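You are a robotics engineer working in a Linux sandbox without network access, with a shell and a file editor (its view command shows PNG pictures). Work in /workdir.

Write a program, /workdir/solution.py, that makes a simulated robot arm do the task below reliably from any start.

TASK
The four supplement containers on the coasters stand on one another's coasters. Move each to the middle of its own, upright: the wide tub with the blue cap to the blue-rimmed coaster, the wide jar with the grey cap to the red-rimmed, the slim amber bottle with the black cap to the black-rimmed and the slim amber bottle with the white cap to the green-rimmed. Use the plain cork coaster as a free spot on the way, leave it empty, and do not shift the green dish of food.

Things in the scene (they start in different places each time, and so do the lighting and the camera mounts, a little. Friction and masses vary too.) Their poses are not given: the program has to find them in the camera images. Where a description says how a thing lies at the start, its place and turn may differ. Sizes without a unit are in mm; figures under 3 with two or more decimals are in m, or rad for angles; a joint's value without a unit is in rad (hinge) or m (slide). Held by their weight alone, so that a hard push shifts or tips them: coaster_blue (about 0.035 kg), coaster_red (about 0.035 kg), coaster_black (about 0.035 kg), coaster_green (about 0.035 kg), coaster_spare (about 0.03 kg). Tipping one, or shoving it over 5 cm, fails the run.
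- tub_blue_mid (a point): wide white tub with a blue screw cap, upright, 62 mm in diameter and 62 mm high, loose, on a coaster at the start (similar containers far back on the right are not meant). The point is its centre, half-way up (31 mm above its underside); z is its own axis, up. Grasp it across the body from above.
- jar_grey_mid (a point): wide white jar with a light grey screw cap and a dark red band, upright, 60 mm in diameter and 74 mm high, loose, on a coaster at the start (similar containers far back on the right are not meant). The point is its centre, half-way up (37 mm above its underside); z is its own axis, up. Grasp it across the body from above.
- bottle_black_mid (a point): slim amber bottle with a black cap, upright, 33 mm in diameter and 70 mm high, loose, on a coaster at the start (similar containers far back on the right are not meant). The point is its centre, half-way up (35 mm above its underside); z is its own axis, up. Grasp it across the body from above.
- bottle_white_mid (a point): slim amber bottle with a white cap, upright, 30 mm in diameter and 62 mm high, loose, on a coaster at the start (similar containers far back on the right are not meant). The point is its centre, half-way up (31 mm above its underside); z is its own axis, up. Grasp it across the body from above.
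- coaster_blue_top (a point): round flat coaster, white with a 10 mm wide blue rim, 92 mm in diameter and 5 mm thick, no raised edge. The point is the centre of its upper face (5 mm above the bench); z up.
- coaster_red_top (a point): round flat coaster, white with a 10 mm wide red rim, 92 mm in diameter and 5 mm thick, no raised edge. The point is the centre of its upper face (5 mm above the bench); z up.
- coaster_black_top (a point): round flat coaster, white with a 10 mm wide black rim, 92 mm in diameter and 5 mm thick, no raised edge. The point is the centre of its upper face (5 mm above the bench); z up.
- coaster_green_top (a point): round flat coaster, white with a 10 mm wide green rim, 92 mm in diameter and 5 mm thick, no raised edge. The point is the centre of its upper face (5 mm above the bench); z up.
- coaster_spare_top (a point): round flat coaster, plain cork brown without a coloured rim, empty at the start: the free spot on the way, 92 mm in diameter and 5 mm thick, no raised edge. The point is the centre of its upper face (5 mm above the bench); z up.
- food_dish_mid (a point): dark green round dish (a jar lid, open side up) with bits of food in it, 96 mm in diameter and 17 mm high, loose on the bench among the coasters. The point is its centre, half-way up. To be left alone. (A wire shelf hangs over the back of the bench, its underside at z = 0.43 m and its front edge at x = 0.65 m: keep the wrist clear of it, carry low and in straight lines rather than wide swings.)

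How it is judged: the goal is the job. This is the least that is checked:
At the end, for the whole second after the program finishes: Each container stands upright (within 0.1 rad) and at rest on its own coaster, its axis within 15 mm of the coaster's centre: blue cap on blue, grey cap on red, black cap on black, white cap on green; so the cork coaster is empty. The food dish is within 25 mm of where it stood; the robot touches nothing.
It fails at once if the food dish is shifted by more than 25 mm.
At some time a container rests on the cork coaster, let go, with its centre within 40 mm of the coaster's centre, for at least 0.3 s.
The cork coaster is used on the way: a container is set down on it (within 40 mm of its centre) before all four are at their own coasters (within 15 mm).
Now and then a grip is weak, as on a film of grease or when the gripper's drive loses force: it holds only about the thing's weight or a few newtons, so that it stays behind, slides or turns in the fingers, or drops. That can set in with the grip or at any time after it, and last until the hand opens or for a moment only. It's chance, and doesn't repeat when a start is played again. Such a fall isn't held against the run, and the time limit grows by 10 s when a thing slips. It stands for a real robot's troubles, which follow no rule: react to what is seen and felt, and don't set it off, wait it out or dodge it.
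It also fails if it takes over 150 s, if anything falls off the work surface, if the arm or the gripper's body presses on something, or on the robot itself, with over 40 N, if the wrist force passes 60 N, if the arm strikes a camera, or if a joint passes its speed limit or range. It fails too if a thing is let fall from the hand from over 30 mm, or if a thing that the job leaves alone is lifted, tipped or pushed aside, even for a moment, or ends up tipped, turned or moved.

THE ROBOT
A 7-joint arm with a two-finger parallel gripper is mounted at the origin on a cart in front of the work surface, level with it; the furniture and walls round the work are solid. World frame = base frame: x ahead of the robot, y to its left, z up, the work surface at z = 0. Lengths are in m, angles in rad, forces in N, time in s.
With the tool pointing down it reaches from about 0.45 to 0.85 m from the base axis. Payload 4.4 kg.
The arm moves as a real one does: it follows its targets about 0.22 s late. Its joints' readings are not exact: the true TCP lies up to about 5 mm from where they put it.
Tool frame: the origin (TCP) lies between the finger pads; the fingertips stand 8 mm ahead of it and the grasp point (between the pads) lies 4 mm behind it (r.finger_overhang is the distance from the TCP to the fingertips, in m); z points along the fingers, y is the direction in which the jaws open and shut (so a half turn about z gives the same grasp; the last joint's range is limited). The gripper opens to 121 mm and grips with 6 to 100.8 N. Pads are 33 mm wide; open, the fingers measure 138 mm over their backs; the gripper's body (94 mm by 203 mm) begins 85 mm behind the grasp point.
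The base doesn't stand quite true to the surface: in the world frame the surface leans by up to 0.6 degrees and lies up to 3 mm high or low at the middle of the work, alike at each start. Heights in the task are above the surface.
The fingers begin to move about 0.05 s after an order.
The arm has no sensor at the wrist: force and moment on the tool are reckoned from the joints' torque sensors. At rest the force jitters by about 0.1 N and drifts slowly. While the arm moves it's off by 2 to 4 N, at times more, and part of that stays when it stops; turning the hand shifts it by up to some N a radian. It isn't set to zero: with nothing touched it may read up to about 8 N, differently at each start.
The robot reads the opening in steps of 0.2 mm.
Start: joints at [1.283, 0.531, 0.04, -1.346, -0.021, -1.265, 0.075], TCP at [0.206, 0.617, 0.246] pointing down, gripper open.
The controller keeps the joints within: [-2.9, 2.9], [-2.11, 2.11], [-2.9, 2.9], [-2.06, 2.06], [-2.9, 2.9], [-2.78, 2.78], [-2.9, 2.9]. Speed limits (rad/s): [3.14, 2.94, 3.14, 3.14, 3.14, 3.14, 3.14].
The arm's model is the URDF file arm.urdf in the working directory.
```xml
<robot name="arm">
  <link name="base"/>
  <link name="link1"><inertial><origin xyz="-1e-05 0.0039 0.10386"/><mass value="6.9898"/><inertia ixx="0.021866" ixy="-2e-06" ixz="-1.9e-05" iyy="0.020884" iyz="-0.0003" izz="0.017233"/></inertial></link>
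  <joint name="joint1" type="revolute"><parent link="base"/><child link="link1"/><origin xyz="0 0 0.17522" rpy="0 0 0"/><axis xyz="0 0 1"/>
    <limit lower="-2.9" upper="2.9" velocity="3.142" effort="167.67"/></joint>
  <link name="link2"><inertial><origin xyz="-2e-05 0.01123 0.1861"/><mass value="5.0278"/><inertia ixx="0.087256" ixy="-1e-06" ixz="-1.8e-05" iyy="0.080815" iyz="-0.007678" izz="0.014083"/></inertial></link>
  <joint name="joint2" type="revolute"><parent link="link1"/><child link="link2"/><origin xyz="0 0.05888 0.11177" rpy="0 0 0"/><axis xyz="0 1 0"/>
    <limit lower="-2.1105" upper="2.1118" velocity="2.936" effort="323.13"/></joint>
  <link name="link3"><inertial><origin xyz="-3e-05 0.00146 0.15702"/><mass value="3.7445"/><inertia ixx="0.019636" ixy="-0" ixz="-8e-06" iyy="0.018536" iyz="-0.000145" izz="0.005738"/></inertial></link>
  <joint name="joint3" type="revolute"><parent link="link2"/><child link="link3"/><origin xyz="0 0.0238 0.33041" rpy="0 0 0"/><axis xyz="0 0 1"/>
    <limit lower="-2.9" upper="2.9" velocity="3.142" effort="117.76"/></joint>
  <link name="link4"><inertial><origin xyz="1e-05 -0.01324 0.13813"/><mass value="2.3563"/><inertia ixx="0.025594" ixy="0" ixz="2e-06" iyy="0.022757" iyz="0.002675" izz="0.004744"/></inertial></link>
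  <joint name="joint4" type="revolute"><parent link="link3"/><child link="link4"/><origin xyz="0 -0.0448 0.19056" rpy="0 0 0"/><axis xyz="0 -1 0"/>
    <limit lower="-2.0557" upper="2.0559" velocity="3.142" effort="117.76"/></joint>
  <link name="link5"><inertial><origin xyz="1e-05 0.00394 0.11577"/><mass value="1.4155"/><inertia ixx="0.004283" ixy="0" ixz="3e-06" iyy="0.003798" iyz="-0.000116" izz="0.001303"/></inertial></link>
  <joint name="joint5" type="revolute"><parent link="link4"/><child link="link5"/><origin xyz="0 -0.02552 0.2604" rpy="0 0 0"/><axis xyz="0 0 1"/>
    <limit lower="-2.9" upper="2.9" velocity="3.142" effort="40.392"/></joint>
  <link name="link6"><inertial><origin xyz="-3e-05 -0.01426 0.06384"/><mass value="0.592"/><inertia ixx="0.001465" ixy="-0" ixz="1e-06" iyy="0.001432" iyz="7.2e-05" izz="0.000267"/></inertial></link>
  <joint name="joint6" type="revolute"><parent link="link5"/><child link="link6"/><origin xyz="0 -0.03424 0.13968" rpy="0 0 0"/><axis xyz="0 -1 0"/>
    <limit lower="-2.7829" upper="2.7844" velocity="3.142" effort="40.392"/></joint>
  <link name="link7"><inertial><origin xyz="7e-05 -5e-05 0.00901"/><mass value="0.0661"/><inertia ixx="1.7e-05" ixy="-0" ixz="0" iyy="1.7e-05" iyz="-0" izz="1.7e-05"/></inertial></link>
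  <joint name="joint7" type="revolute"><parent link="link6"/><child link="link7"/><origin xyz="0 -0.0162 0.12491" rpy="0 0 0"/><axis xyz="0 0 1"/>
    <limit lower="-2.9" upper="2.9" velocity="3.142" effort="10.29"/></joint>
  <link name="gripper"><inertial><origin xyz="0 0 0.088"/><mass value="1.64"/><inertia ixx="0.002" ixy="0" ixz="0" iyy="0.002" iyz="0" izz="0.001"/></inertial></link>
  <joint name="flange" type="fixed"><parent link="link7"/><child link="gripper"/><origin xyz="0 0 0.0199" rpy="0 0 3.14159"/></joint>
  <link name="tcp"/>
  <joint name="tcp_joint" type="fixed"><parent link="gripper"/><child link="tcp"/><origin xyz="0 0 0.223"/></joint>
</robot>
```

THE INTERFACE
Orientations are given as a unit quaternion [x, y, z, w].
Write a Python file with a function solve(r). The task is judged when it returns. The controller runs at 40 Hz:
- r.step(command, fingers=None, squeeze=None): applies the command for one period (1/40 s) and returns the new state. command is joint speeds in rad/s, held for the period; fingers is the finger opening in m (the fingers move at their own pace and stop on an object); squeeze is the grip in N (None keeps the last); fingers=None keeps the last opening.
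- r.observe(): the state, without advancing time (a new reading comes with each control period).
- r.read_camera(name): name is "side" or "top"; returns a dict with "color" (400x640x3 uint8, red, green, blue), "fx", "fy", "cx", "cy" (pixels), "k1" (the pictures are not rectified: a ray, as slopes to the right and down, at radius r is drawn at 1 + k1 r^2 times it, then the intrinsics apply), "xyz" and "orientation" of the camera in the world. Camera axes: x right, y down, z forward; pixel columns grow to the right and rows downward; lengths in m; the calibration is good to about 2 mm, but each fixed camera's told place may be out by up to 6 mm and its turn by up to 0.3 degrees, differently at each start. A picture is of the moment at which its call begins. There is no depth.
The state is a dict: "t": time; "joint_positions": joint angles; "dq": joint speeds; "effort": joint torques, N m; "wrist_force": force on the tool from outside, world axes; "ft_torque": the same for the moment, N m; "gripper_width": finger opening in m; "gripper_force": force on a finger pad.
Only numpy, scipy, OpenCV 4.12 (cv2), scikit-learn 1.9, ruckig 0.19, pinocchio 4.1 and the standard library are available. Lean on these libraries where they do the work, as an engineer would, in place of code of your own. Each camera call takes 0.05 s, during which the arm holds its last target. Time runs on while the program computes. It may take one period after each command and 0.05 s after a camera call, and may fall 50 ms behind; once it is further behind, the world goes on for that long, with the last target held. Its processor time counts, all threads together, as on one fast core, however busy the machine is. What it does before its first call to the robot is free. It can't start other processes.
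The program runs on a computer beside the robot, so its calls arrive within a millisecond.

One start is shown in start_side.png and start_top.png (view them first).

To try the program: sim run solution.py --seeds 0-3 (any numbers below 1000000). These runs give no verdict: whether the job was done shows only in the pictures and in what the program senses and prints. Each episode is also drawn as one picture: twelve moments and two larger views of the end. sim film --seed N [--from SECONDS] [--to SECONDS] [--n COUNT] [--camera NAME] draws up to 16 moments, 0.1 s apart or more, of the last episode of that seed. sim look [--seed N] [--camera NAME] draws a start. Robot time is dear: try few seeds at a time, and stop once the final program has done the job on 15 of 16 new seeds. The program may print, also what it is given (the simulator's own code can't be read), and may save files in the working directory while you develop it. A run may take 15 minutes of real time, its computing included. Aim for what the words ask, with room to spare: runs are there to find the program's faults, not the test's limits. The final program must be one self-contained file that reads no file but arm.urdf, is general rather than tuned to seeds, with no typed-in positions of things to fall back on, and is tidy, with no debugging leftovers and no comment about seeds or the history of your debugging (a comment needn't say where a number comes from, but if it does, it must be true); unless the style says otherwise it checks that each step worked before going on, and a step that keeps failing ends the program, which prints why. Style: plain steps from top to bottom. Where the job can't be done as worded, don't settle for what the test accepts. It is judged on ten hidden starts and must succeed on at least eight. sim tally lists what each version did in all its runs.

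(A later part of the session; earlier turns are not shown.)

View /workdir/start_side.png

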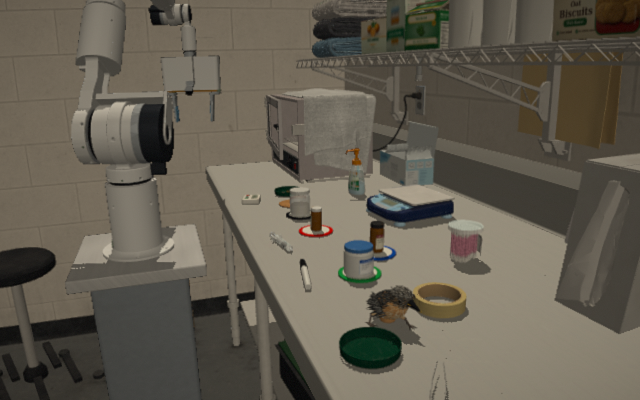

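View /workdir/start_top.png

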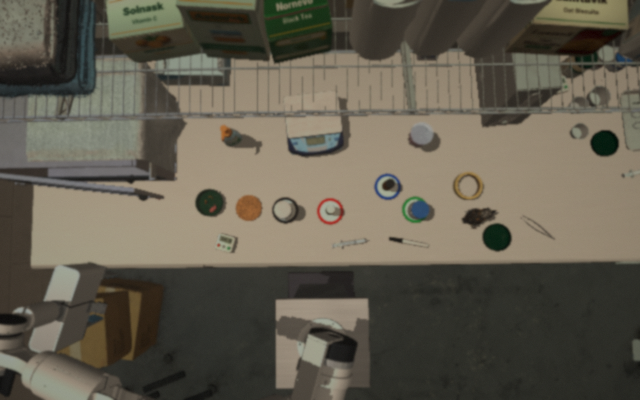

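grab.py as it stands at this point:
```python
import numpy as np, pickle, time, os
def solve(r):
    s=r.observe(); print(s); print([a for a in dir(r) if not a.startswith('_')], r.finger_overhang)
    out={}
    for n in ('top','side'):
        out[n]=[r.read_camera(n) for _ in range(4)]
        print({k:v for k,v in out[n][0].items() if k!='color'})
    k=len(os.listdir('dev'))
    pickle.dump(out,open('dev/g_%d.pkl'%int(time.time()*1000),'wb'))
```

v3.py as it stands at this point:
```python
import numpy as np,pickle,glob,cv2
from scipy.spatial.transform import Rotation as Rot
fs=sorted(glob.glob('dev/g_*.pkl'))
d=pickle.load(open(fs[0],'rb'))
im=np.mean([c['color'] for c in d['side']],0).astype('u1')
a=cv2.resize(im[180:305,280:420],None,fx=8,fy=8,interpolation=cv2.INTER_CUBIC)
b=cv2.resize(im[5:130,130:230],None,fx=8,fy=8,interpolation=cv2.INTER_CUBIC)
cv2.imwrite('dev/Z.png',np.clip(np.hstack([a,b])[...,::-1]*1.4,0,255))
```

```bash
cd /workdir; cat > solution.py <<'E'
"""Move four supplement containers to their own coasters, by way of the cork coaster.

Things are found in the top camera's picture. Each container is carried low, round
whatever stands in the way, set down by feel, and then looked at again.
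"""
from collections import deque, namedtuple

import cv2
import numpy as np
import pinocchio as pin
import ruckig
from scipy import ndimage, sparse
from scipy.optimize import least_squares, linear_sum_assignment
from scipy.sparse.csgraph import dijkstra
from scipy.spatial.transform import Rotation

# colours: body, side of the cap and top of the cap, as multiples of the bench's colour
Kind = namedtuple("Kind", "radius cap_radius height home colours")
KINDS = {
    "blue-capped tub": Kind(0.031, 0.0288, 0.062, "blue",
                            [(.55, .55, .55), (.2, .35, .6), (.32, .6, 1.05)]),
    "grey-capped jar": Kind(0.030, 0.0283, 0.074, "red",
                            [(.5, .5, .5), (.6, .6, .6), (1.12, 1.18, 1.3)]),
    "black-capped bottle": Kind(0.0165, 0.0145, 0.070, "black",
                                [(.27, .2, .15), (.12, .12, .12), (.23, .23, .23)]),
    "white-capped bottle": Kind(0.015, 0.0138, 0.062, "green",
                                [(.3, .23, .18), (.6, .6, .63), (1.15, 1.2, 1.33)]),
}
COASTER_RADIUS, COASTER_HEIGHT, RIM_WIDTH = 0.046, 0.005, 0.010
DISH_RADIUS, DISH_HEIGHT = 0.048, 0.017
PAD_WIDTH, FINGER_THICKNESS, BODY_SIZE = 0.033, 0.0085, (0.094, 0.203)

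DT = 1 / 40
LAG = 0.35                 # time for the arm to catch up with its target
JOINT_SPEED = 1.6
TRAVEL_SPEED, RISE_SPEED, CARRY_SPEED, TOUCH_SPEED = 0.55, 0.15, 0.14, 0.012
TRAVEL_Z = 0.125           # the fingertips clear every container
PARK = (0.20, 0.47, 0.15)  # out of the top camera's way; mirrored for the right side
MIN_REACH = 0.395
MAX_X = 0.60               # keeps the wrist in front of the shelf
GRIP_DEPTH = 0.030         # fingertips below the top of the cap
CARRY_GAP = 0.020          # a carried container's underside above the bench
SQUEEZE = 20.0
TOLERANCE = {"home": 0.007, "cork": 0.020}
MAX_MISFIT = 0.11
TRIES = 4

CELL = 0.002               # the plan view: a map of the bench at the coasters' height
GRID = np.dstack(np.meshgrid(np.arange(0.18, 0.80, CELL), np.arange(-0.68, 0.68, CELL),
                             indexing="ij"))
BLUR = 0.0033              # the top camera's blur, on the bench

Sighting = namedtuple("Sighting", "xy shadow misfit")
View = namedtuple("View", "picture eye")


class Failure(Exception):
    """A step could not be done."""


# ---------------------------------------------------------------- seeing

def norm(v):
    return np.hypot(v[..., 0], v[..., 1])


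def cell_of(xy):
    return tuple(np.round((xy - GRID[0, 0]) / CELL).astype(int).T)


def distance_to_segment(points, a, b):
    along = np.clip((points - a) @ (b - a) / ((b - a) @ (b - a) + 1e-12), 0, 1)
    return norm(points - a - along[..., None] * (b - a))


def take_view(r):
    """The top camera's picture as a plan view, in multiples of the bench's colour."""
    cam = r.read_camera("top")
    image = (cam["color"].astype(np.float32) + r.read_camera("top")["color"]) / 2
    points = np.dstack([GRID, np.full(GRID.shape[:2], COASTER_HEIGHT)])
    rays = (points - cam["xyz"]) @ Rotation.from_quat(cam["orientation"]).as_matrix()
    slopes = rays[..., :2] / rays[..., 2:]
    slopes *= 1 + cam["k1"] * norm(slopes)[..., None] ** 2
    pixels = (slopes * [cam["fx"], cam["fy"]] + [cam["cx"], cam["cy"]]).astype(np.float32)
    picture = cv2.remap(image, pixels, None, cv2.INTER_CUBIC)
    return View(picture / np.median(picture[work_area()], axis=0), cam["xyz"])


def work_area():
    return (GRID[..., 0] > 0.32) & (GRID[..., 0] < 0.66) & (abs(GRID[..., 1]) < 0.52)


def ring_mean(image, inner, outer):
    n = int(outer / CELL) + 1
    radius = np.hypot(*np.mgrid[-n:n + 1, -n:n + 1]) * CELL
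    kernel = ((radius >= inner) & (radius <= outer)).astype(np.float32)
    return cv2.filter2D(image, -1, kernel / kernel.sum())


def find_discs(view):
    """Centres of the five coasters and of the dish, by shape and colour."""
    def ramp(value, zero, one):
        return np.clip((value - zero) / (one - zero), 0, 1).astype(np.float32)

    def disc(mask):
        return ring_mean(mask, 0, 0.045) - ring_mean(mask, 0.052, 0.058)

    def rim(mask):
        return (ring_mean(mask, 0.038, 0.044) - 0.5 * ring_mean(mask, 0.050, 0.056)
                - 0.25 * ring_mean(mask, 0, 0.030))

    red, green, blue = cv2.split(view.picture)
    total = red + green + blue + 0.1
    brightest = np.maximum(np.maximum(red, green), blue)
    greenish = ramp((green - np.maximum(red, blue)) / total, 0.02, 0.07)
    dark = ramp(brightest, 0.75, 0.5)
    scores = {
        "dish": disc(dark * greenish),
        "red": rim(ramp((red - np.maximum(green, blue)) / total, 0.08, 0.22)),
        "cork": disc(ramp((red - blue) / total, 0.08, 0.16) * ramp((green - blue) / total, 0, 0.04)),
        "green": rim(greenish),
        "blue": rim(ramp((blue - np.maximum(red, green)) / total, 0.04, 0.14)),
        "black": rim(dark * ramp(brightest - np.minimum(np.minimum(red, green), blue), 0.25, 0.12)),
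    }
    free, centres = work_area(), {}
    for name, score in scores.items():
        best = np.unravel_index(np.argmax(score * free), free.shape)
        if score[best] < 0.3:
            raise Failure(f"cannot find the {name} {'' if name == 'dish' else 'coaster '}in the picture")
        centres[name] = GRID[best]
        free &= norm(GRID - GRID[best]) > 0.085
    return centres


def magnification(view, kind):
    """How much further from the camera's foot a cap is drawn than it stands."""
    above = view.eye[2] - COASTER_HEIGHT
    return above / (above - kind.height)


def fit_container(view, kind, coasters, centre, starts, shadow, reach=0.060):
    """Draw an upright container, its shadow and the coasters, and move the container
    until the drawing matches the picture within `reach` of `centre`."""
    i, j = cell_of(centre)
    n = int(reach / CELL) + 3
    window = np.s_[max(i - n, 0):i + n, max(j - n, 0):j + n]
    points = GRID[window]
    used = (norm(points - centre) < reach) & (np.indices(points.shape[:2]).sum(0) % 2 == 0)
    seen = view.picture[window][used]
    scale, foot = magnification(view, kind), view.eye[:2]

    def cover(distance, radius):
        return np.clip(0.5 + (radius - distance) / CELL, 0, 1)

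    def paint(layers, mask):
        return [layer * (1 - mask) for layer in layers] + [mask]

    ground = [np.ones(points.shape[:2])]
    for xy in coasters.values():
        if norm(xy - centre) < reach + COASTER_RADIUS:
            ground = paint(ground, cover(norm(points - xy), COASTER_RADIUS))
            ground = paint(ground, cover(norm(points - xy), COASTER_RADIUS - RIM_WIDTH))
    usual = np.vstack([np.ones((len(ground), 3)), kind.colours])
    trust = np.r_[np.full(len(ground), 0.1), 3, 4, 3][:, None]

    def residuals(x):
        base, shade, dimming = x[:2], x[2:4], x[4]
        lean = (base - foot) * (scale - 1)
        light = 1 - dimming * cover(distance_to_segment(points, base, base + shade), kind.radius)
        layers = [layer * light for layer in ground]
        for low, high, radius in ((0, 0.82, kind.radius), (0.85, 1, kind.cap_radius * scale),
                                  (1, 1, kind.cap_radius * scale)):
            axis = distance_to_segment(points, base + low * lean, base + high * lean)
            layers = paint(layers, cover(axis, radius))
        shares = cv2.GaussianBlur(np.dstack(layers).astype(np.float32), (0, 0), BLUR / CELL)[used]
        a, b = np.vstack([shares, np.diagflat(trust)]), np.vstack([seen, trust * usual])
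        colours = np.linalg.solve(a.T @ a, a.T @ b)
        return np.r_[(a @ colours - b).ravel(), 3 * shade, 3 * (dimming - 0.4)]

    def jacobian(x):
        here = residuals(x)
        return np.column_stack([(residuals(x + step) - here) / step.sum()
                                for step in np.diag([3e-4] * 4 + [0.01])])

    guess = min((np.r_[xy, shadow, 0.4] for xy in starts), key=lambda x: np.sum(residuals(x) ** 2))
    fit = least_squares(residuals, guess, jacobian, x_scale=[0.003, 0.003, 0.01, 0.01, 0.1],
                        ftol=1e-3, max_nfev=15)
    errors = fit.fun[:seen.size].reshape(-1, 3)
    cap = foot + (fit.x[:2] - foot) * scale
    near = distance_to_segment(points[used], fit.x[:2], cap) < kind.radius + 0.012
    misfit = np.sqrt(np.mean(errors[near] ** 2)) if near.any() else np.inf
    return Sighting(fit.x[:2], fit.x[2:4], misfit), fit.cost


def identify_containers(view, coasters):
    """Which container stands on which rimmed coaster, and exactly where."""
    names, spots = list(KINDS), [kind.home for kind in KINDS.values()]

    def fit(name, spot, shadow):
        return fit_container(view, KINDS[name], coasters, coasters[spot], [coasters[spot]], shadow)

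    costs = [[fit(name, spot, (0.005, 0))[1] for spot in spots] for name in names]
    standing_on, sightings = {}, {}
    for i, j in zip(*linear_sum_assignment(costs)):
        fits = [fit(names[i], spots[j], shadow)
                for shadow in ((0.015, 0), (-0.015, 0), (0, 0.015), (0, -0.015))]
        sighting = min(fits, key=lambda f: f[1])[0]
        if sighting.misfit > MAX_MISFIT:
            raise Failure(f"cannot find the {names[i]} on any coaster")
        standing_on[names[i]], sightings[names[i]] = spots[j], sighting
    return standing_on, sightings


def find_again(view, name, coasters, centre, shadow, spread):
    """The container, standing up to `spread` from `centre`."""
    steps = np.arange(-(spread // 0.01), spread // 0.01 + 1) * 0.01
    starts = [centre + (dx, dy) for dx in steps for dy in steps if np.hypot(dx, dy) <= spread]
    sighting, _ = fit_container(view, KINDS[name], coasters, centre, starts, shadow, 0.050 + spread)
    if sighting.misfit > MAX_MISFIT:
        raise Failure(f"the {name} is not standing where it was left; it may have fallen over")
    return sighting


def find_clutter(view, coasters, dish, sightings):
    """Mask of whatever is not bench, coaster, dish, container or a container's shadow."""
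    clutter = abs(view.picture - 1).max(-1) > 0.3
    for xy in coasters.values():
        clutter &= norm(GRID - xy) > COASTER_RADIUS + 0.007
    clutter &= norm(GRID - dish) > DISH_RADIUS + 0.016
    for name, seen in sightings.items():
        kind = KINDS[name]
        cap = view.eye[:2] + (seen.xy - view.eye[:2]) * magnification(view, kind)
        for tip in (cap, seen.xy + 1.3 * seen.shadow):
            clutter &= distance_to_segment(GRID, seen.xy, tip) > kind.radius + 0.009
    return ndimage.binary_opening(clutter, iterations=2)


class Scene:
    """What the top camera has shown, and the offset between its frame and the arm's."""

    def __init__(self, r):
        self.r = r
        view = take_view(r)
        self.coasters = find_discs(view)
        self.dish = self.coasters.pop("dish")
        self.started_on, self.containers = identify_containers(view, self.coasters)
        self.clutter = find_clutter(view, self.coasters, self.dish, self.containers)
        self.clutter_distance = ndimage.distance_transform_edt(~self.clutter) * CELL
        self.offset = np.zeros(2)
        self.equations = [np.c_[0.3 * np.eye(2), np.zeros(2)]]

    def look(self, moved, left_at, spread):
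        """Find everything again, the container `moved` within `spread` of `left_at`."""
        view = take_view(self.r)
        self.coasters = find_discs(view)
        dish = self.coasters.pop("dish")
        if norm(dish - self.dish) > 0.015:
            raise Failure("the food dish has been shifted")
        for name, seen in self.containers.items():
            centre, within = (left_at, spread) if name == moved else (seen.xy, 0.009)
            self.containers[name] = find_again(view, name, self.coasters, centre, seen.shadow, within)

    def miss(self, name, spot):
        return norm(self.containers[name].xy - self.coasters[spot])

    def learn_offset(self, miss, pick_yaw, place_yaw):
        """The jaws centre a container across the pads but not along them, so the part of
        the offset's error that lay along the pads at the pick is carried to the place."""
        pads = [(np.cos(yaw), np.sin(yaw)) for yaw in (place_yaw, pick_yaw)]
        effect = np.eye(2) - np.outer(*pads)
        self.equations.append(np.c_[effect, miss + effect @ self.offset])
        rows = np.vstack(self.equations)
        self.offset = np.linalg.lstsq(rows[:, :2], rows[:, 2], rcond=None)[0]


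# ---------------------------------------------------------------- planning

def plan_moves(scene):
    """(container, coaster) pairs. Each ring of swapped containers is opened by
    moving the one with the smallest detour to the cork coaster."""
    on, moves = dict(scene.started_on), []

    def detour(name):
        start, cork, home = (scene.coasters[s] for s in (on[name], "cork", KINDS[name].home))
        return norm(start - cork) + norm(cork - home) - norm(start - home)

    while wrong := [name for name in on if on[name] != KINDS[name].home]:
        ready = [name for name in wrong if KINDS[name].home not in on.values()]
        name = ready[0] if ready else min(wrong, key=detour)
        on[name] = KINDS[name].home if ready else "cork"
        moves.append((name, on[name]))
    return moves


def jaw_opening(kind):
    return 2 * kind.radius + 0.040


def choose_yaw(scene, name, xy, preferred):
    """The hand's turn (0: jaws along y) that keeps fingers and body clear of other things."""
    clutter = GRID[scene.clutter & (norm(GRID - xy) < 0.15)] - xy
    fingers = (PAD_WIDTH, jaw_opening(KINDS[name]) + 2 * FINGER_THICKNESS)

    def gap(points, yaw, size):
        local = points @ np.array([[np.cos(yaw), -np.sin(yaw)], [np.sin(yaw), np.cos(yaw)]])
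        return norm(np.maximum(abs(local) - np.divide(size, 2), 0))

    def cost(yaw):
        total = abs(np.sin(yaw - preferred))
        total += 0.01 * np.sum(gap(clutter, yaw, BODY_SIZE) < 0.025)
        total += 0.05 * np.sum(gap(clutter, yaw, fingers) < 0.012)
        for other, seen in scene.containers.items():
            if other != name:
                total += 500 * max(0, 0.018 + KINDS[other].radius - gap(seen.xy - xy, yaw, fingers))
        return total

    return min(np.linspace(np.pi / 2, -np.pi / 2, 13), key=cost)


def survey(scene, name, points):
    """For the container carried through `points`: the cost of passing there, and how
    high its underside has to be."""
    radius = KINDS[name].radius
    with_fingers = np.hypot(radius + FINGER_THICKNESS, PAD_WIDTH / 2)
    obstacles = [(norm(points - seen.xy) - KINDS[other].radius - with_fingers,
                  COASTER_HEIGHT + KINDS[other].height)
                 for other, seen in scene.containers.items() if other != name]
    obstacles.append((norm(points - scene.dish) - DISH_RADIUS - radius, DISH_HEIGHT + 0.005))
    obstacles.append((scene.clutter_distance[cell_of(points)] - radius + 0.006, 0.075))
    cost, height = np.ones(len(points)), np.full(len(points), CARRY_GAP)
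    for gap, top in obstacles:
        cost += 40 * (gap < 0.012) + 6 * np.clip(1 - gap / 0.035, 0, 1) ** 2
        height = np.maximum(height, (gap < 0.008) * (top + 0.015))
    for xy in scene.coasters.values():
        cost += 1.0 * (norm(points - xy) < COASTER_RADIUS + radius)
    return cost, height


def resample(path, spacing):
    length = np.r_[0, np.cumsum(np.linalg.norm(np.diff(path, axis=0), axis=1))]
    along = np.linspace(0, length[-1], int(length[-1] / spacing) + 2)
    return np.column_stack([np.interp(along, length, column) for column in path.T])


def plan_carry(scene, name, start, goal, pick_yaw, place_yaw):
    """Rows of x, y, height of the underside, yaw. The path runs low, round the other
    things, and rises over them only where there is no way round."""
    grid = GRID[::3, ::3]
    nodes = grid.reshape(-1, 2)
    nodes = nodes[(norm(nodes - scene.offset) > MIN_REACH) & (abs(nodes[:, 1]) < 0.55)
                  & (nodes[:, 0] > 0.32) & (nodes[:, 0] - scene.offset[0] < MAX_X)]
    cost, _ = survey(scene, name, nodes)
    tree = KDTree(nodes)
    a, b = tree.query_pairs(2.3 * 3 * CELL, output_type="ndarray").T
    graph = sparse.csr_matrix((norm(nodes[a] - nodes[b]) * (cost[a] + cost[b]), (a, b)),
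                              shape=(len(nodes),) * 2)
    first, last = tree.query([start, goal])[1]
    towards_goal = dijkstra(graph, directed=False, indices=last, return_predecessors=True)[1]
    route = [first]
    while route[-1] != last:
        route.append(towards_goal[route[-1]])
    path = resample(np.vstack([start, nodes[route[1:-1]], goal]), 0.003)
    path = np.vstack([start, ndimage.gaussian_filter1d(path, 3, axis=0, mode="nearest"), goal])
    path = resample(path, 0.003)

    _, height = survey(scene, name, path)
    height = ndimage.uniform_filter1d(ndimage.maximum_filter1d(height, 5), 5)
    # On the way the jaws face along the row, so that a container that slips is kept upright.
    fade = np.clip(1 - np.arange(len(path)) / min(50, len(path) - 1), 0, 1)
    return np.c_[path, height, pick_yaw * fade + place_yaw * fade[::-1]]


# ---------------------------------------------------------------- moving

class Arm:
    """Moves the downward-pointing hand along paths whose rows are x, y, z, yaw."""

    def __init__(self, r):
        self.r = r
        self.model = pin.buildModelFromUrdf("arm.urdf")
        self.data = self.model.createData()
        self.tcp = self.model.getFrameId("tcp")
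        self.state = r.observe()
        self.target = np.array(self.state["joint_positions"])
        self.forces = deque([self.state["wrist_force"]] * 12, maxlen=12)

    def frame(self, q):
        pin.framesForwardKinematics(self.model, self.data, q)
        return self.data.oMf[self.tcp]

    def pose(self):
        frame = self.frame(self.target)
        return np.r_[frame.translation, np.arctan2(frame.rotation[1, 0], frame.rotation[0, 0])]

    def solve_joints(self, q, pose):
        """The elbow swings left to reach close in, and right to turn the wrist's
        housing away from the shelf further out."""
        swing = np.interp(norm(pose), [0.39, 0.50, 0.56, 0.66], [-1.25, -0.4, 0, 0.7])
        q, others = q.copy(), [0, 1, 3, 4, 5, 6]
        q[2] += np.clip(swing - q[2], -0.05, 0.05)
        rotation = pin.rpy.rpyToMatrix(np.pi, 0, pose[3])
        for _ in range(4):
            frame = self.frame(q)
            error = np.r_[pose[:3] - frame.translation, pin.log3(rotation @ frame.rotation.T)]
            jacobian = pin.computeFrameJacobian(self.model, self.data, q, self.tcp,
                                                pin.LOCAL_WORLD_ALIGNED)
            q[others] += np.linalg.solve(jacobian[:, others], error)
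        if abs(error).max() > 1e-3 or np.any(abs(q) > self.model.upperPositionLimit - 0.01):
            raise Failure(f"the arm cannot reach {pose[:3].round(3)}")
        return q

    def step(self, q, **gripper):
        self.state = self.r.step((q - self.target) / DT, **gripper)
        self.target = q
        self.forces.append(self.state["wrist_force"])

    def wait(self, seconds, **gripper):
        for _ in range(round(seconds / DT)):
            self.step(self.target, **gripper)

    def force_jump(self):
        """The change in wrist force over the last few periods, which is free of drift."""
        return self.forces[-1] - np.median(list(self.forces)[:8], axis=0)

    def follow(self, waypoints, speed, until=lambda: False):
        """Returns whether the end was reached; stops early once `until()` is true."""
        metric = np.array([1, 1, 1, 0.1])
        path = resample(np.vstack([self.pose(), waypoints]) * metric, 0.004) / metric
        joints = [self.target]
        for pose in path[1:]:
            joints.append(self.solve_joints(joints[-1], pose))
        joints = np.array(joints)
        durations = np.maximum(np.linalg.norm(np.diff(path[:, :3], axis=0), axis=1) / speed,
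                               abs(np.diff(joints, axis=0)).max(axis=1) / JOINT_SPEED)
        clock = np.r_[0, np.cumsum(ndimage.uniform_filter1d(durations, 9) + 1e-6)]

        request, progress = ruckig.InputParameter(1), ruckig.Trajectory(1)
        request.target_position = [clock[-1]]
        request.max_velocity, request.max_acceleration, request.max_jerk = [1], [3.5], [30]
        ruckig.Ruckig(1).calculate(request, progress)
        for t in np.arange(DT, progress.duration + DT, DT):
            now = progress.at_time(min(t, progress.duration))[0][0]
            self.step(np.array([np.interp(now, clock, column) for column in joints.T]))
            if until():
                return False
        return True

    def move_to_height(self, z, speed, until=lambda: False):
        x, y, _, yaw = self.pose()
        return self.follow([(x, y, z, yaw)], speed, until)

    def travel(self, goal, turn_first):
        """Go above the containers in a straight line, bent round the base where it has to
        be. The hand turns in the first or the second half of the way."""
        start = self.pose()
        middle = np.r_[(start[:3] + goal[:3]) / 2, goal[3] if turn_first else start[3]]
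        path = np.vstack([np.linspace(start, middle, 20), np.linspace(middle, goal, 20)[1:]])
        least = np.minimum(0.47, np.linspace(norm(start), norm(goal), len(path)))
        path[:, :2] *= np.maximum(1, least / norm(path))[:, None]
        self.follow(path, TRAVEL_SPEED)


# ---------------------------------------------------------------- the steps of one move

def grasp(arm, kind, xy, z, yaw):
    """Come down over the container and close. Returns whether it is firmly held."""
    arm.wait(DT, fingers=jaw_opening(kind), squeeze=SQUEEZE)
    arm.travel(np.r_[xy, TRAVEL_Z, yaw], turn_first=True)
    if not arm.move_to_height(z, 0.08, until=lambda: arm.force_jump()[2] > 12):
        return False
    arm.wait(LAG)
    arm.wait(0.7, fingers=0.0)
    return (abs(arm.state["gripper_width"] - 2 * kind.radius) < 0.006
            and arm.state["gripper_force"] > SQUEEZE / 2)


def carry(arm, path, low_z):
    """Lift the container and take it along the path. Returns whether the grip held.

    The containers narrow towards their caps, so a slide shows in the jaws' opening.
    After a slip the hand stops as soon as there is free ground below it."""
    width, slipped = arm.state["gripper_width"], False

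    def must_stop():
        nonlocal slipped
        slipped |= (abs(arm.state["gripper_width"] - width) > 0.0005
                    or arm.state["gripper_force"] < SQUEEZE / 2
                    or np.linalg.norm(arm.force_jump()) > 15)
        return slipped and arm.pose()[2] < low_z + 0.002

    arm.move_to_height(low_z, RISE_SPEED)
    arm.wait(LAG)
    if not must_stop():
        arm.follow(path, CARRY_SPEED, must_stop)
    return not slipped


def set_down(arm, kind, standing_z):
    """Lower the container until the wrist feels it stand, and let go."""
    arm.move_to_height(min(arm.pose()[2], standing_z + CARRY_GAP), RISE_SPEED)
    if arm.state["gripper_width"] > kind.radius:
        arm.move_to_height(standing_z - 0.008, TOUCH_SPEED, until=lambda: arm.force_jump()[2] > 5)
    arm.wait(0.4, fingers=jaw_opening(kind))


def withdraw(arm, kind):
    """Open, rise clear of the containers and go out of the camera's way."""
    arm.wait(0.2, fingers=jaw_opening(kind))
    arm.move_to_height(max(TRAVEL_Z, arm.pose()[2]), RISE_SPEED)
    x, y, z = PARK
    arm.travel(np.array([x, np.copysign(y, arm.pose()[1]), z, 0]), turn_first=False)
    arm.wait(LAG)


def move_container(arm, scene, name, spot):
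    """One attempt at moving the container to the coaster, ending with a fresh look."""
    kind, start, goal = KINDS[name], scene.containers[name].xy, scene.coasters[spot]
    standing_z = kind.height - GRIP_DEPTH + arm.r.finger_overhang  # of the TCP, on bare bench
    on_coaster = any(norm(start - xy) < COASTER_RADIUS for xy in scene.coasters.values())

    # A quarter turn in the first move reveals the camera's offset in both directions.
    calibrating = len(scene.equations) == 1
    pick_yaw = choose_yaw(scene, name, start, np.pi / 2 if calibrating else 0)
    place_yaw = choose_yaw(scene, name, goal, 0)
    path = plan_carry(scene, name, start, goal, pick_yaw, place_yaw)
    path += np.r_[-scene.offset, standing_z, 0]

    held = grasp(arm, kind, path[0, :2], standing_z + on_coaster * COASTER_HEIGHT, pick_yaw)
    if held:
        held = carry(arm, path, standing_z + CARRY_GAP)
        set_down(arm, kind, standing_z)
        if not held:
            print(f"the {name} slipped in the fingers and was put down")
    else:
        print(f"no firm grip on the {name}")
    left_at = arm.pose()[:2] + scene.offset
    withdraw(arm, kind)

    scene.look(name, left_at, 0.015 if held else 0.055)
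    miss = scene.containers[name].xy - goal
    if held and norm(miss) < 0.025:
        scene.learn_offset(miss, pick_yaw, place_yaw)
    print(f"{arm.state['t']:.0f} s: the {name} is {1000 * scene.miss(name, spot):.1f} mm "
          f"from the middle of the {spot} coaster")


def bring(arm, scene, name, spot):
    """Move the container until it is seen standing in the middle of the coaster."""
    tries = 0
    while scene.miss(name, spot) > TOLERANCE["cork" if spot == "cork" else "home"]:
        if tries == TRIES:
            raise Failure(f"the {name} is not on the middle of the {spot} coaster after {TRIES} tries")
        move_container(arm, scene, name, spot)
        tries += 1


def solve(r):
    try:
        arm = Arm(r)

        # 1. Find the coasters, the dish and the containers.
        scene = Scene(r)

        # 2. Swap the containers round, by way of the cork coaster.
        for name, spot in plan_moves(scene):
            bring(arm, scene, name, spot)

        # 3. Put right any that the last look shows off centre.
        for name, kind in KINDS.items():
            bring(arm, scene, name, kind.home)

        misses = [f"{kind.home} {1000 * scene.miss(name, kind.home):.1f}" for name, kind in KINDS.items()]
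        print("done; mm from the middle:", ", ".join(misses))
    except Failure as failure:
        print("stopped:", failure)
E
sed -i 's/^from scipy.spatial.transform import Rotation/from scipy.spatial import KDTree\n&/' solution.py
cat > grab.py <<'E'
import pickle, time
def solve(r):
    out={'top':[r.read_camera('top') for _ in range(2)]}
    pickle.dump(out,open('dev/h_%d.pkl'%time.time_ns(),'wb'))
E
sim run grab.py --seeds 8-39 | tail -1
cat > off.py <<'E'
import glob,pickle,time,sys,numpy as np,cv2
import solution as S
class R:
    def __init__(s,d): s.d=d;s.i=0
    def read_camera(s,n): s.i+=1;return s.d[n][s.i%2]
ims=[];hops=0;N=0
for f in sorted(glob.glob('dev/[gh]_*.pkl')):
    r=R(pickle.load(open(f,'rb')));t=time.process_time()
    try: sc=S.Scene(r)
    except S.Failure as e: print(f,e);continue
    t=time.process_time()-t
    print(len(ims),round(t,2),[(sc.started_on[n],round(1e3*sc.miss(n,sc.started_on[n])),round(float(s.misfit),3)) for n,s in sc.containers.items()],'xmax',max(c[0] for c in sc.coasters.values()).round(3),'rmin',min(S.norm(c) for c in sc.coasters.values()).round(3),end=' ')
    im=np.clip(S.take_view(r).picture*150,0,255).astype('u1');im[sc.clutter]=im[sc.clutter]//2+np.array([100,0,100],'u1')
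    for k,(n,sp) in enumerate(S.plan_moves(sc)):
        a,b=sc.containers[n].xy,sc.coasters[sp]
        y0,y1=S.choose_yaw(sc,n,a,np.pi/2*(k==0)),S.choose_yaw(sc,n,b,0)
        p=S.plan_carry(sc,n,a,b,y0,y1);N+=1;hops+=p[:,2].max()>.021
        print('%d>%d%s'%(np.degrees(y0).round(),np.degrees(y1).round(),'H%d'%(p[:,2].max()*1e3) if p[:,2].max()>.021 else ''),end=' ')
        for q in p: im[S.cell_of(q[:2])]=(255,255,0) if q[2]<.021 else (255,0,0)
        sc.containers[n]=sc.containers[n]._replace(xy=b)
    print();ims.append(im[::-1,::-1][50:250,50:-50])
print(hops,N)
cv2.imwrite('dev/O.png',np.vstack([np.hstack(ims[i:i+4]) for i in range(0,len(ims)//4*4,4)])[...,::-1])
E
OMP_NUM_THREADS=1 python off.py
```

View /workdir/dev/O.png

```text
32 run
0 1.96 [('green', 3, 0.043), ('black', 4, 0.06), ('red', 4, 0.076), ('blue', 2, 0.065)] xmax 0.556 rmin 0.444 90>0 0>0 0>0 -75>0 0>-75 0>0 
1 1.87 [('green', 3, 0.044), ('black', 4, 0.043), ('blue', 4, 0.078), ('red', 3, 0.03)] xmax 0.454 rmin 0.443 -75>0 -15>0 0>-15 0>0 0>0 
2 1.94 [('black', 5, 0.037), ('green', 4, 0.059), ('blue', 4, 0.042), ('red', 4, 0.052)] xmax 0.522 rmin 0.474 90>0 0>0 0>0 0>0 0>0 0>0 
3 1.92 [('black', 4, 0.035), ('green', 6, 0.047), ('red', 2, 0.066), ('blue', 4, 0.042)] xmax 0.484 rmin 0.464 -45>-30 0>0 0>0 0>0 -30>0 
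4 1.89 [('green', 3, 0.037), ('black', 2, 0.043), ('blue', 6, 0.03), ('red', 4, 0.039)] xmax 0.568 rmin 0.482 90>0 0>0 0>0 0>0 0>0 
5 1.86 [('black', 5, 0.054), ('green', 4, 0.054), ('blue', 5, 0.035), ('red', 4, 0.038)] xmax 0.52 rmin 0.432 90>0 -45>0 0>0 0>0 0>0 0>0 
6 1.99 [('black', 5, 0.036), ('green', 3, 0.051), ('red', 1, 0.046), ('blue', 3, 0.034)] xmax 0.474 rmin 0.454 90>0 0>0 0>0 -15>0 0>-15 
7 1.84 [('black', 1, 0.027), ('green', 5, 0.039), ('red', 4, 0.069), ('blue', 4, 0.037)] xmax 0.55 rmin 0.491 -60>0 0>-15 0>0 0>0 0>0 
8 2.06 [('green', 3, 0.064), ('black', 3, 0.065), ('blue', 1, 0.041), ('red', 5, 0.049)] xmax 0.542 rmin 0.454 -15>0 -15>-15H94 -15>-15 0>-15 0>0 
9 1.75 [('green', 4, 0.033), ('black', 2, 0.038), ('red', 2, 0.041), ('blue', 5, 0.042)] xmax 0.54 rmin 0.506 90>0 15>0 0>0 30>0 0>30 0>0 
10 1.87 [('green', 2, 0.056), ('black', 4, 0.036), ('red', 1, 0.049), ('blue', 6, 0.036)] xmax 0.534 rmin 0.482 90>0 -60>0 0>-45 0>0 0>0 0>0 
11 1.82 [('black', 2, 0.044), ('green', 4, 0.042), ('blue', 2, 0.043), ('red', 4, 0.054)] xmax 0.486 rmin 0.462 90>0 0>0 0>0 0>0 0>0 0>0 
12 1.72 [('green', 2, 0.043), ('black', 4, 0.048), ('red', 3, 0.054), ('blue', 4, 0.041)] xmax 0.55 rmin 0.53 90>0H37 0>60 0>0 0>0 0>0 0>0 
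13 1.83 [('black', 5, 0.031), ('green', 3, 0.054), ('blue', 5, 0.05), ('red', 3, 0.074)] xmax 0.526 rmin 0.444 -75>0 0>0 0>0 30>0 0>15 0>0 
14 1.95 [('black', 7, 0.052), ('green', 3, 0.073), ('blue', 3, 0.059), ('red', 3, 0.075)] xmax 0.542 rmin 0.48 75>-75 0>0 -75>0 0>-75 0>0 -75>0 
15 1.77 [('black', 4, 0.03), ('green', 2, 0.03), ('blue', 2, 0.05), ('red', 3, 0.029)] xmax 0.534 rmin 0.455 90>0 0>0 0>0 0>0H90 0>0 0>0 
16 1.93 [('green', 4, 0.028), ('black', 3, 0.032), ('blue', 2, 0.04), ('red', 2, 0.054)] xmax 0.482 rmin 0.448 90>-15 0>0 0>0 0>0 -15>0 
17 1.96 [('black', 2, 0.044), ('green', 3, 0.036), ('blue', 7, 0.046), ('red', 2, 0.049)] xmax 0.512 rmin 0.448 90>0 0>0 0>0 0>0 0>0 0>0 
18 2.04 [('black', 1, 0.047), ('green', 3, 0.057), ('blue', 7, 0.045), ('red', 6, 0.071)] xmax 0.518 rmin 0.467 90>0 0>0 0>0 0>0 15>0 0>15 
19 2.02 [('black', 5, 0.036), ('green', 4, 0.041), ('red', 4, 0.061), ('blue', 2, 0.056)] xmax 0.496 rmin 0.498 90>0 0>0 0>0 -75>0 0>-75 
20 2.27 [('green', 4, 0.065), ('black', 4, 0.048), ('blue', 4, 0.049), ('red', 3, 0.053)] xmax 0.482 rmin 0.444 90>0 15>0 0>15 0>0 0>0 
21 1.9 [('green', 3, 0.03), ('black', 3, 0.051), ('red', 6, 0.044), ('blue', 4, 0.044)] xmax 0.542 rmin 0.51 90>0 0>0 0>0 0>0 0>0 0>0 
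22 2.03 [('black', 2, 0.052), ('green', 2, 0.064), ('blue', 5, 0.081), ('red', 5, 0.076)] xmax 0.54 rmin 0.45 90>0 0>45 0>0 -75>0 0>-75 0>0 
23 1.75 [('black', 2, 0.055), ('green', 4, 0.038), ('red', 3, 0.057), ('blue', 3, 0.023)] xmax 0.522 rmin 0.492 90>0 0>-75 0>0 0>0 0>0 
24 2.0 [('green', 4, 0.036), ('black', 3, 0.038), ('red', 3, 0.036), ('blue', 2, 0.034)] xmax 0.54 rmin 0.439 90>0 0>0 0>0 -75>0 0>-75 0>0 
25 2.06 [('green', 2, 0.045), ('black', 4, 0.064), ('blue', 2, 0.055), ('red', 3, 0.038)] xmax 0.486 rmin 0.449 75>-15 0>60 -75>0H37 0>-75 -15>0 
26 1.67 [('green', 4, 0.039), ('black', 2, 0.036), ('blue', 1, 0.033), ('red', 3, 0.044)] xmax 0.504 rmin 0.472 90>0 0>0 0>0 0>0 0>0 
27 1.79 [('green', 2, 0.063), ('black', 5, 0.035), ('blue', 4, 0.043), ('red', 5, 0.04)] xmax 0.522 rmin 0.457 90>0 15>0 0>15 0>0 0>0 
28 2.11 [('black', 4, 0.063), ('green', 6, 0.031), ('red', 4, 0.059), ('blue', 5, 0.046)] xmax 0.51 rmin 0.497 90>0 0>0 0>0 0>0 0>0 
29 2.1 [('green', 1, 0.041), ('black', 5, 0.06), ('red', 5, 0.044), ('blue', 6, 0.054)] xmax 0.558 rmin 0.433 -45>0 0>0 0>0 0>0 0>0 0>0 
dev/h_1799218628506894866.pkl cannot find the grey-capped jar on any coaster
dev/h_1799218629413206165.pkl cannot find the blue-capped tub on any coaster
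30 1.83 [('green', 5, 0.035), ('black', 3, 0.045), ('blue', 6, 0.052), ('red', 3, 0.053)] xmax 0.53 rmin 0.497 90>0 -60>0 0>-15 0>0 0>0 
31 1.87 [('black', 2, 0.075), ('green', 3, 0.059), ('red', 4, 0.044), ('blue', 3, 0.047)] xmax 0.506 rmin 0.436 90>-60 0>0 0>0 0>0 -60>0 
32 2.02 [('black', 5, 0.033), ('green', 4, 0.037), ('red', 4, 0.072), ('blue', 2, 0.032)] xmax 0.546 rmin 0.462 90>0 0>0 0>0 -60>0H90 0>-15 
33 1.68 [('green', 2, 0.033), ('black', 4, 0.036), ('red', 5, 0.054), ('blue', 2, 0.048)] xmax 0.508 rmin 0.465 -75>0 0>-75 0>0 0>0 0>0 0>0 
34 2.08 [('green', 2, 0.055), ('black', 6, 0.037), ('blue', 3, 0.04), ('red', 6, 0.033)] xmax 0.506 rmin 0.462 90>0 0>0 -75>0 0>-75 0>0 
35 1.98 [('black', 3, 0.04), ('green', 5, 0.039), ('blue', 4, 0.059), ('red', 5, 0.057)] xmax 0.494 rmin 0.481 90>0 0>0 0>0 0>0 -75>0 0>-75 
36 1.83 [('green', 2, 0.037), ('black', 3, 0.039), ('blue', 4, 0.042), ('red', 5, 0.038)] xmax 0.566 rmin 0.485 60>0 0>0 -60>0 0>-60 0>0 
37 1.91 [('black', 2, 0.039), ('green', 3, 0.048), ('red', 4, 0.06), ('blue', 5, 0.046)] xmax 0.564 rmin 0.497 90>60 0>0 0>0 0>0 60>0 
5 208
```

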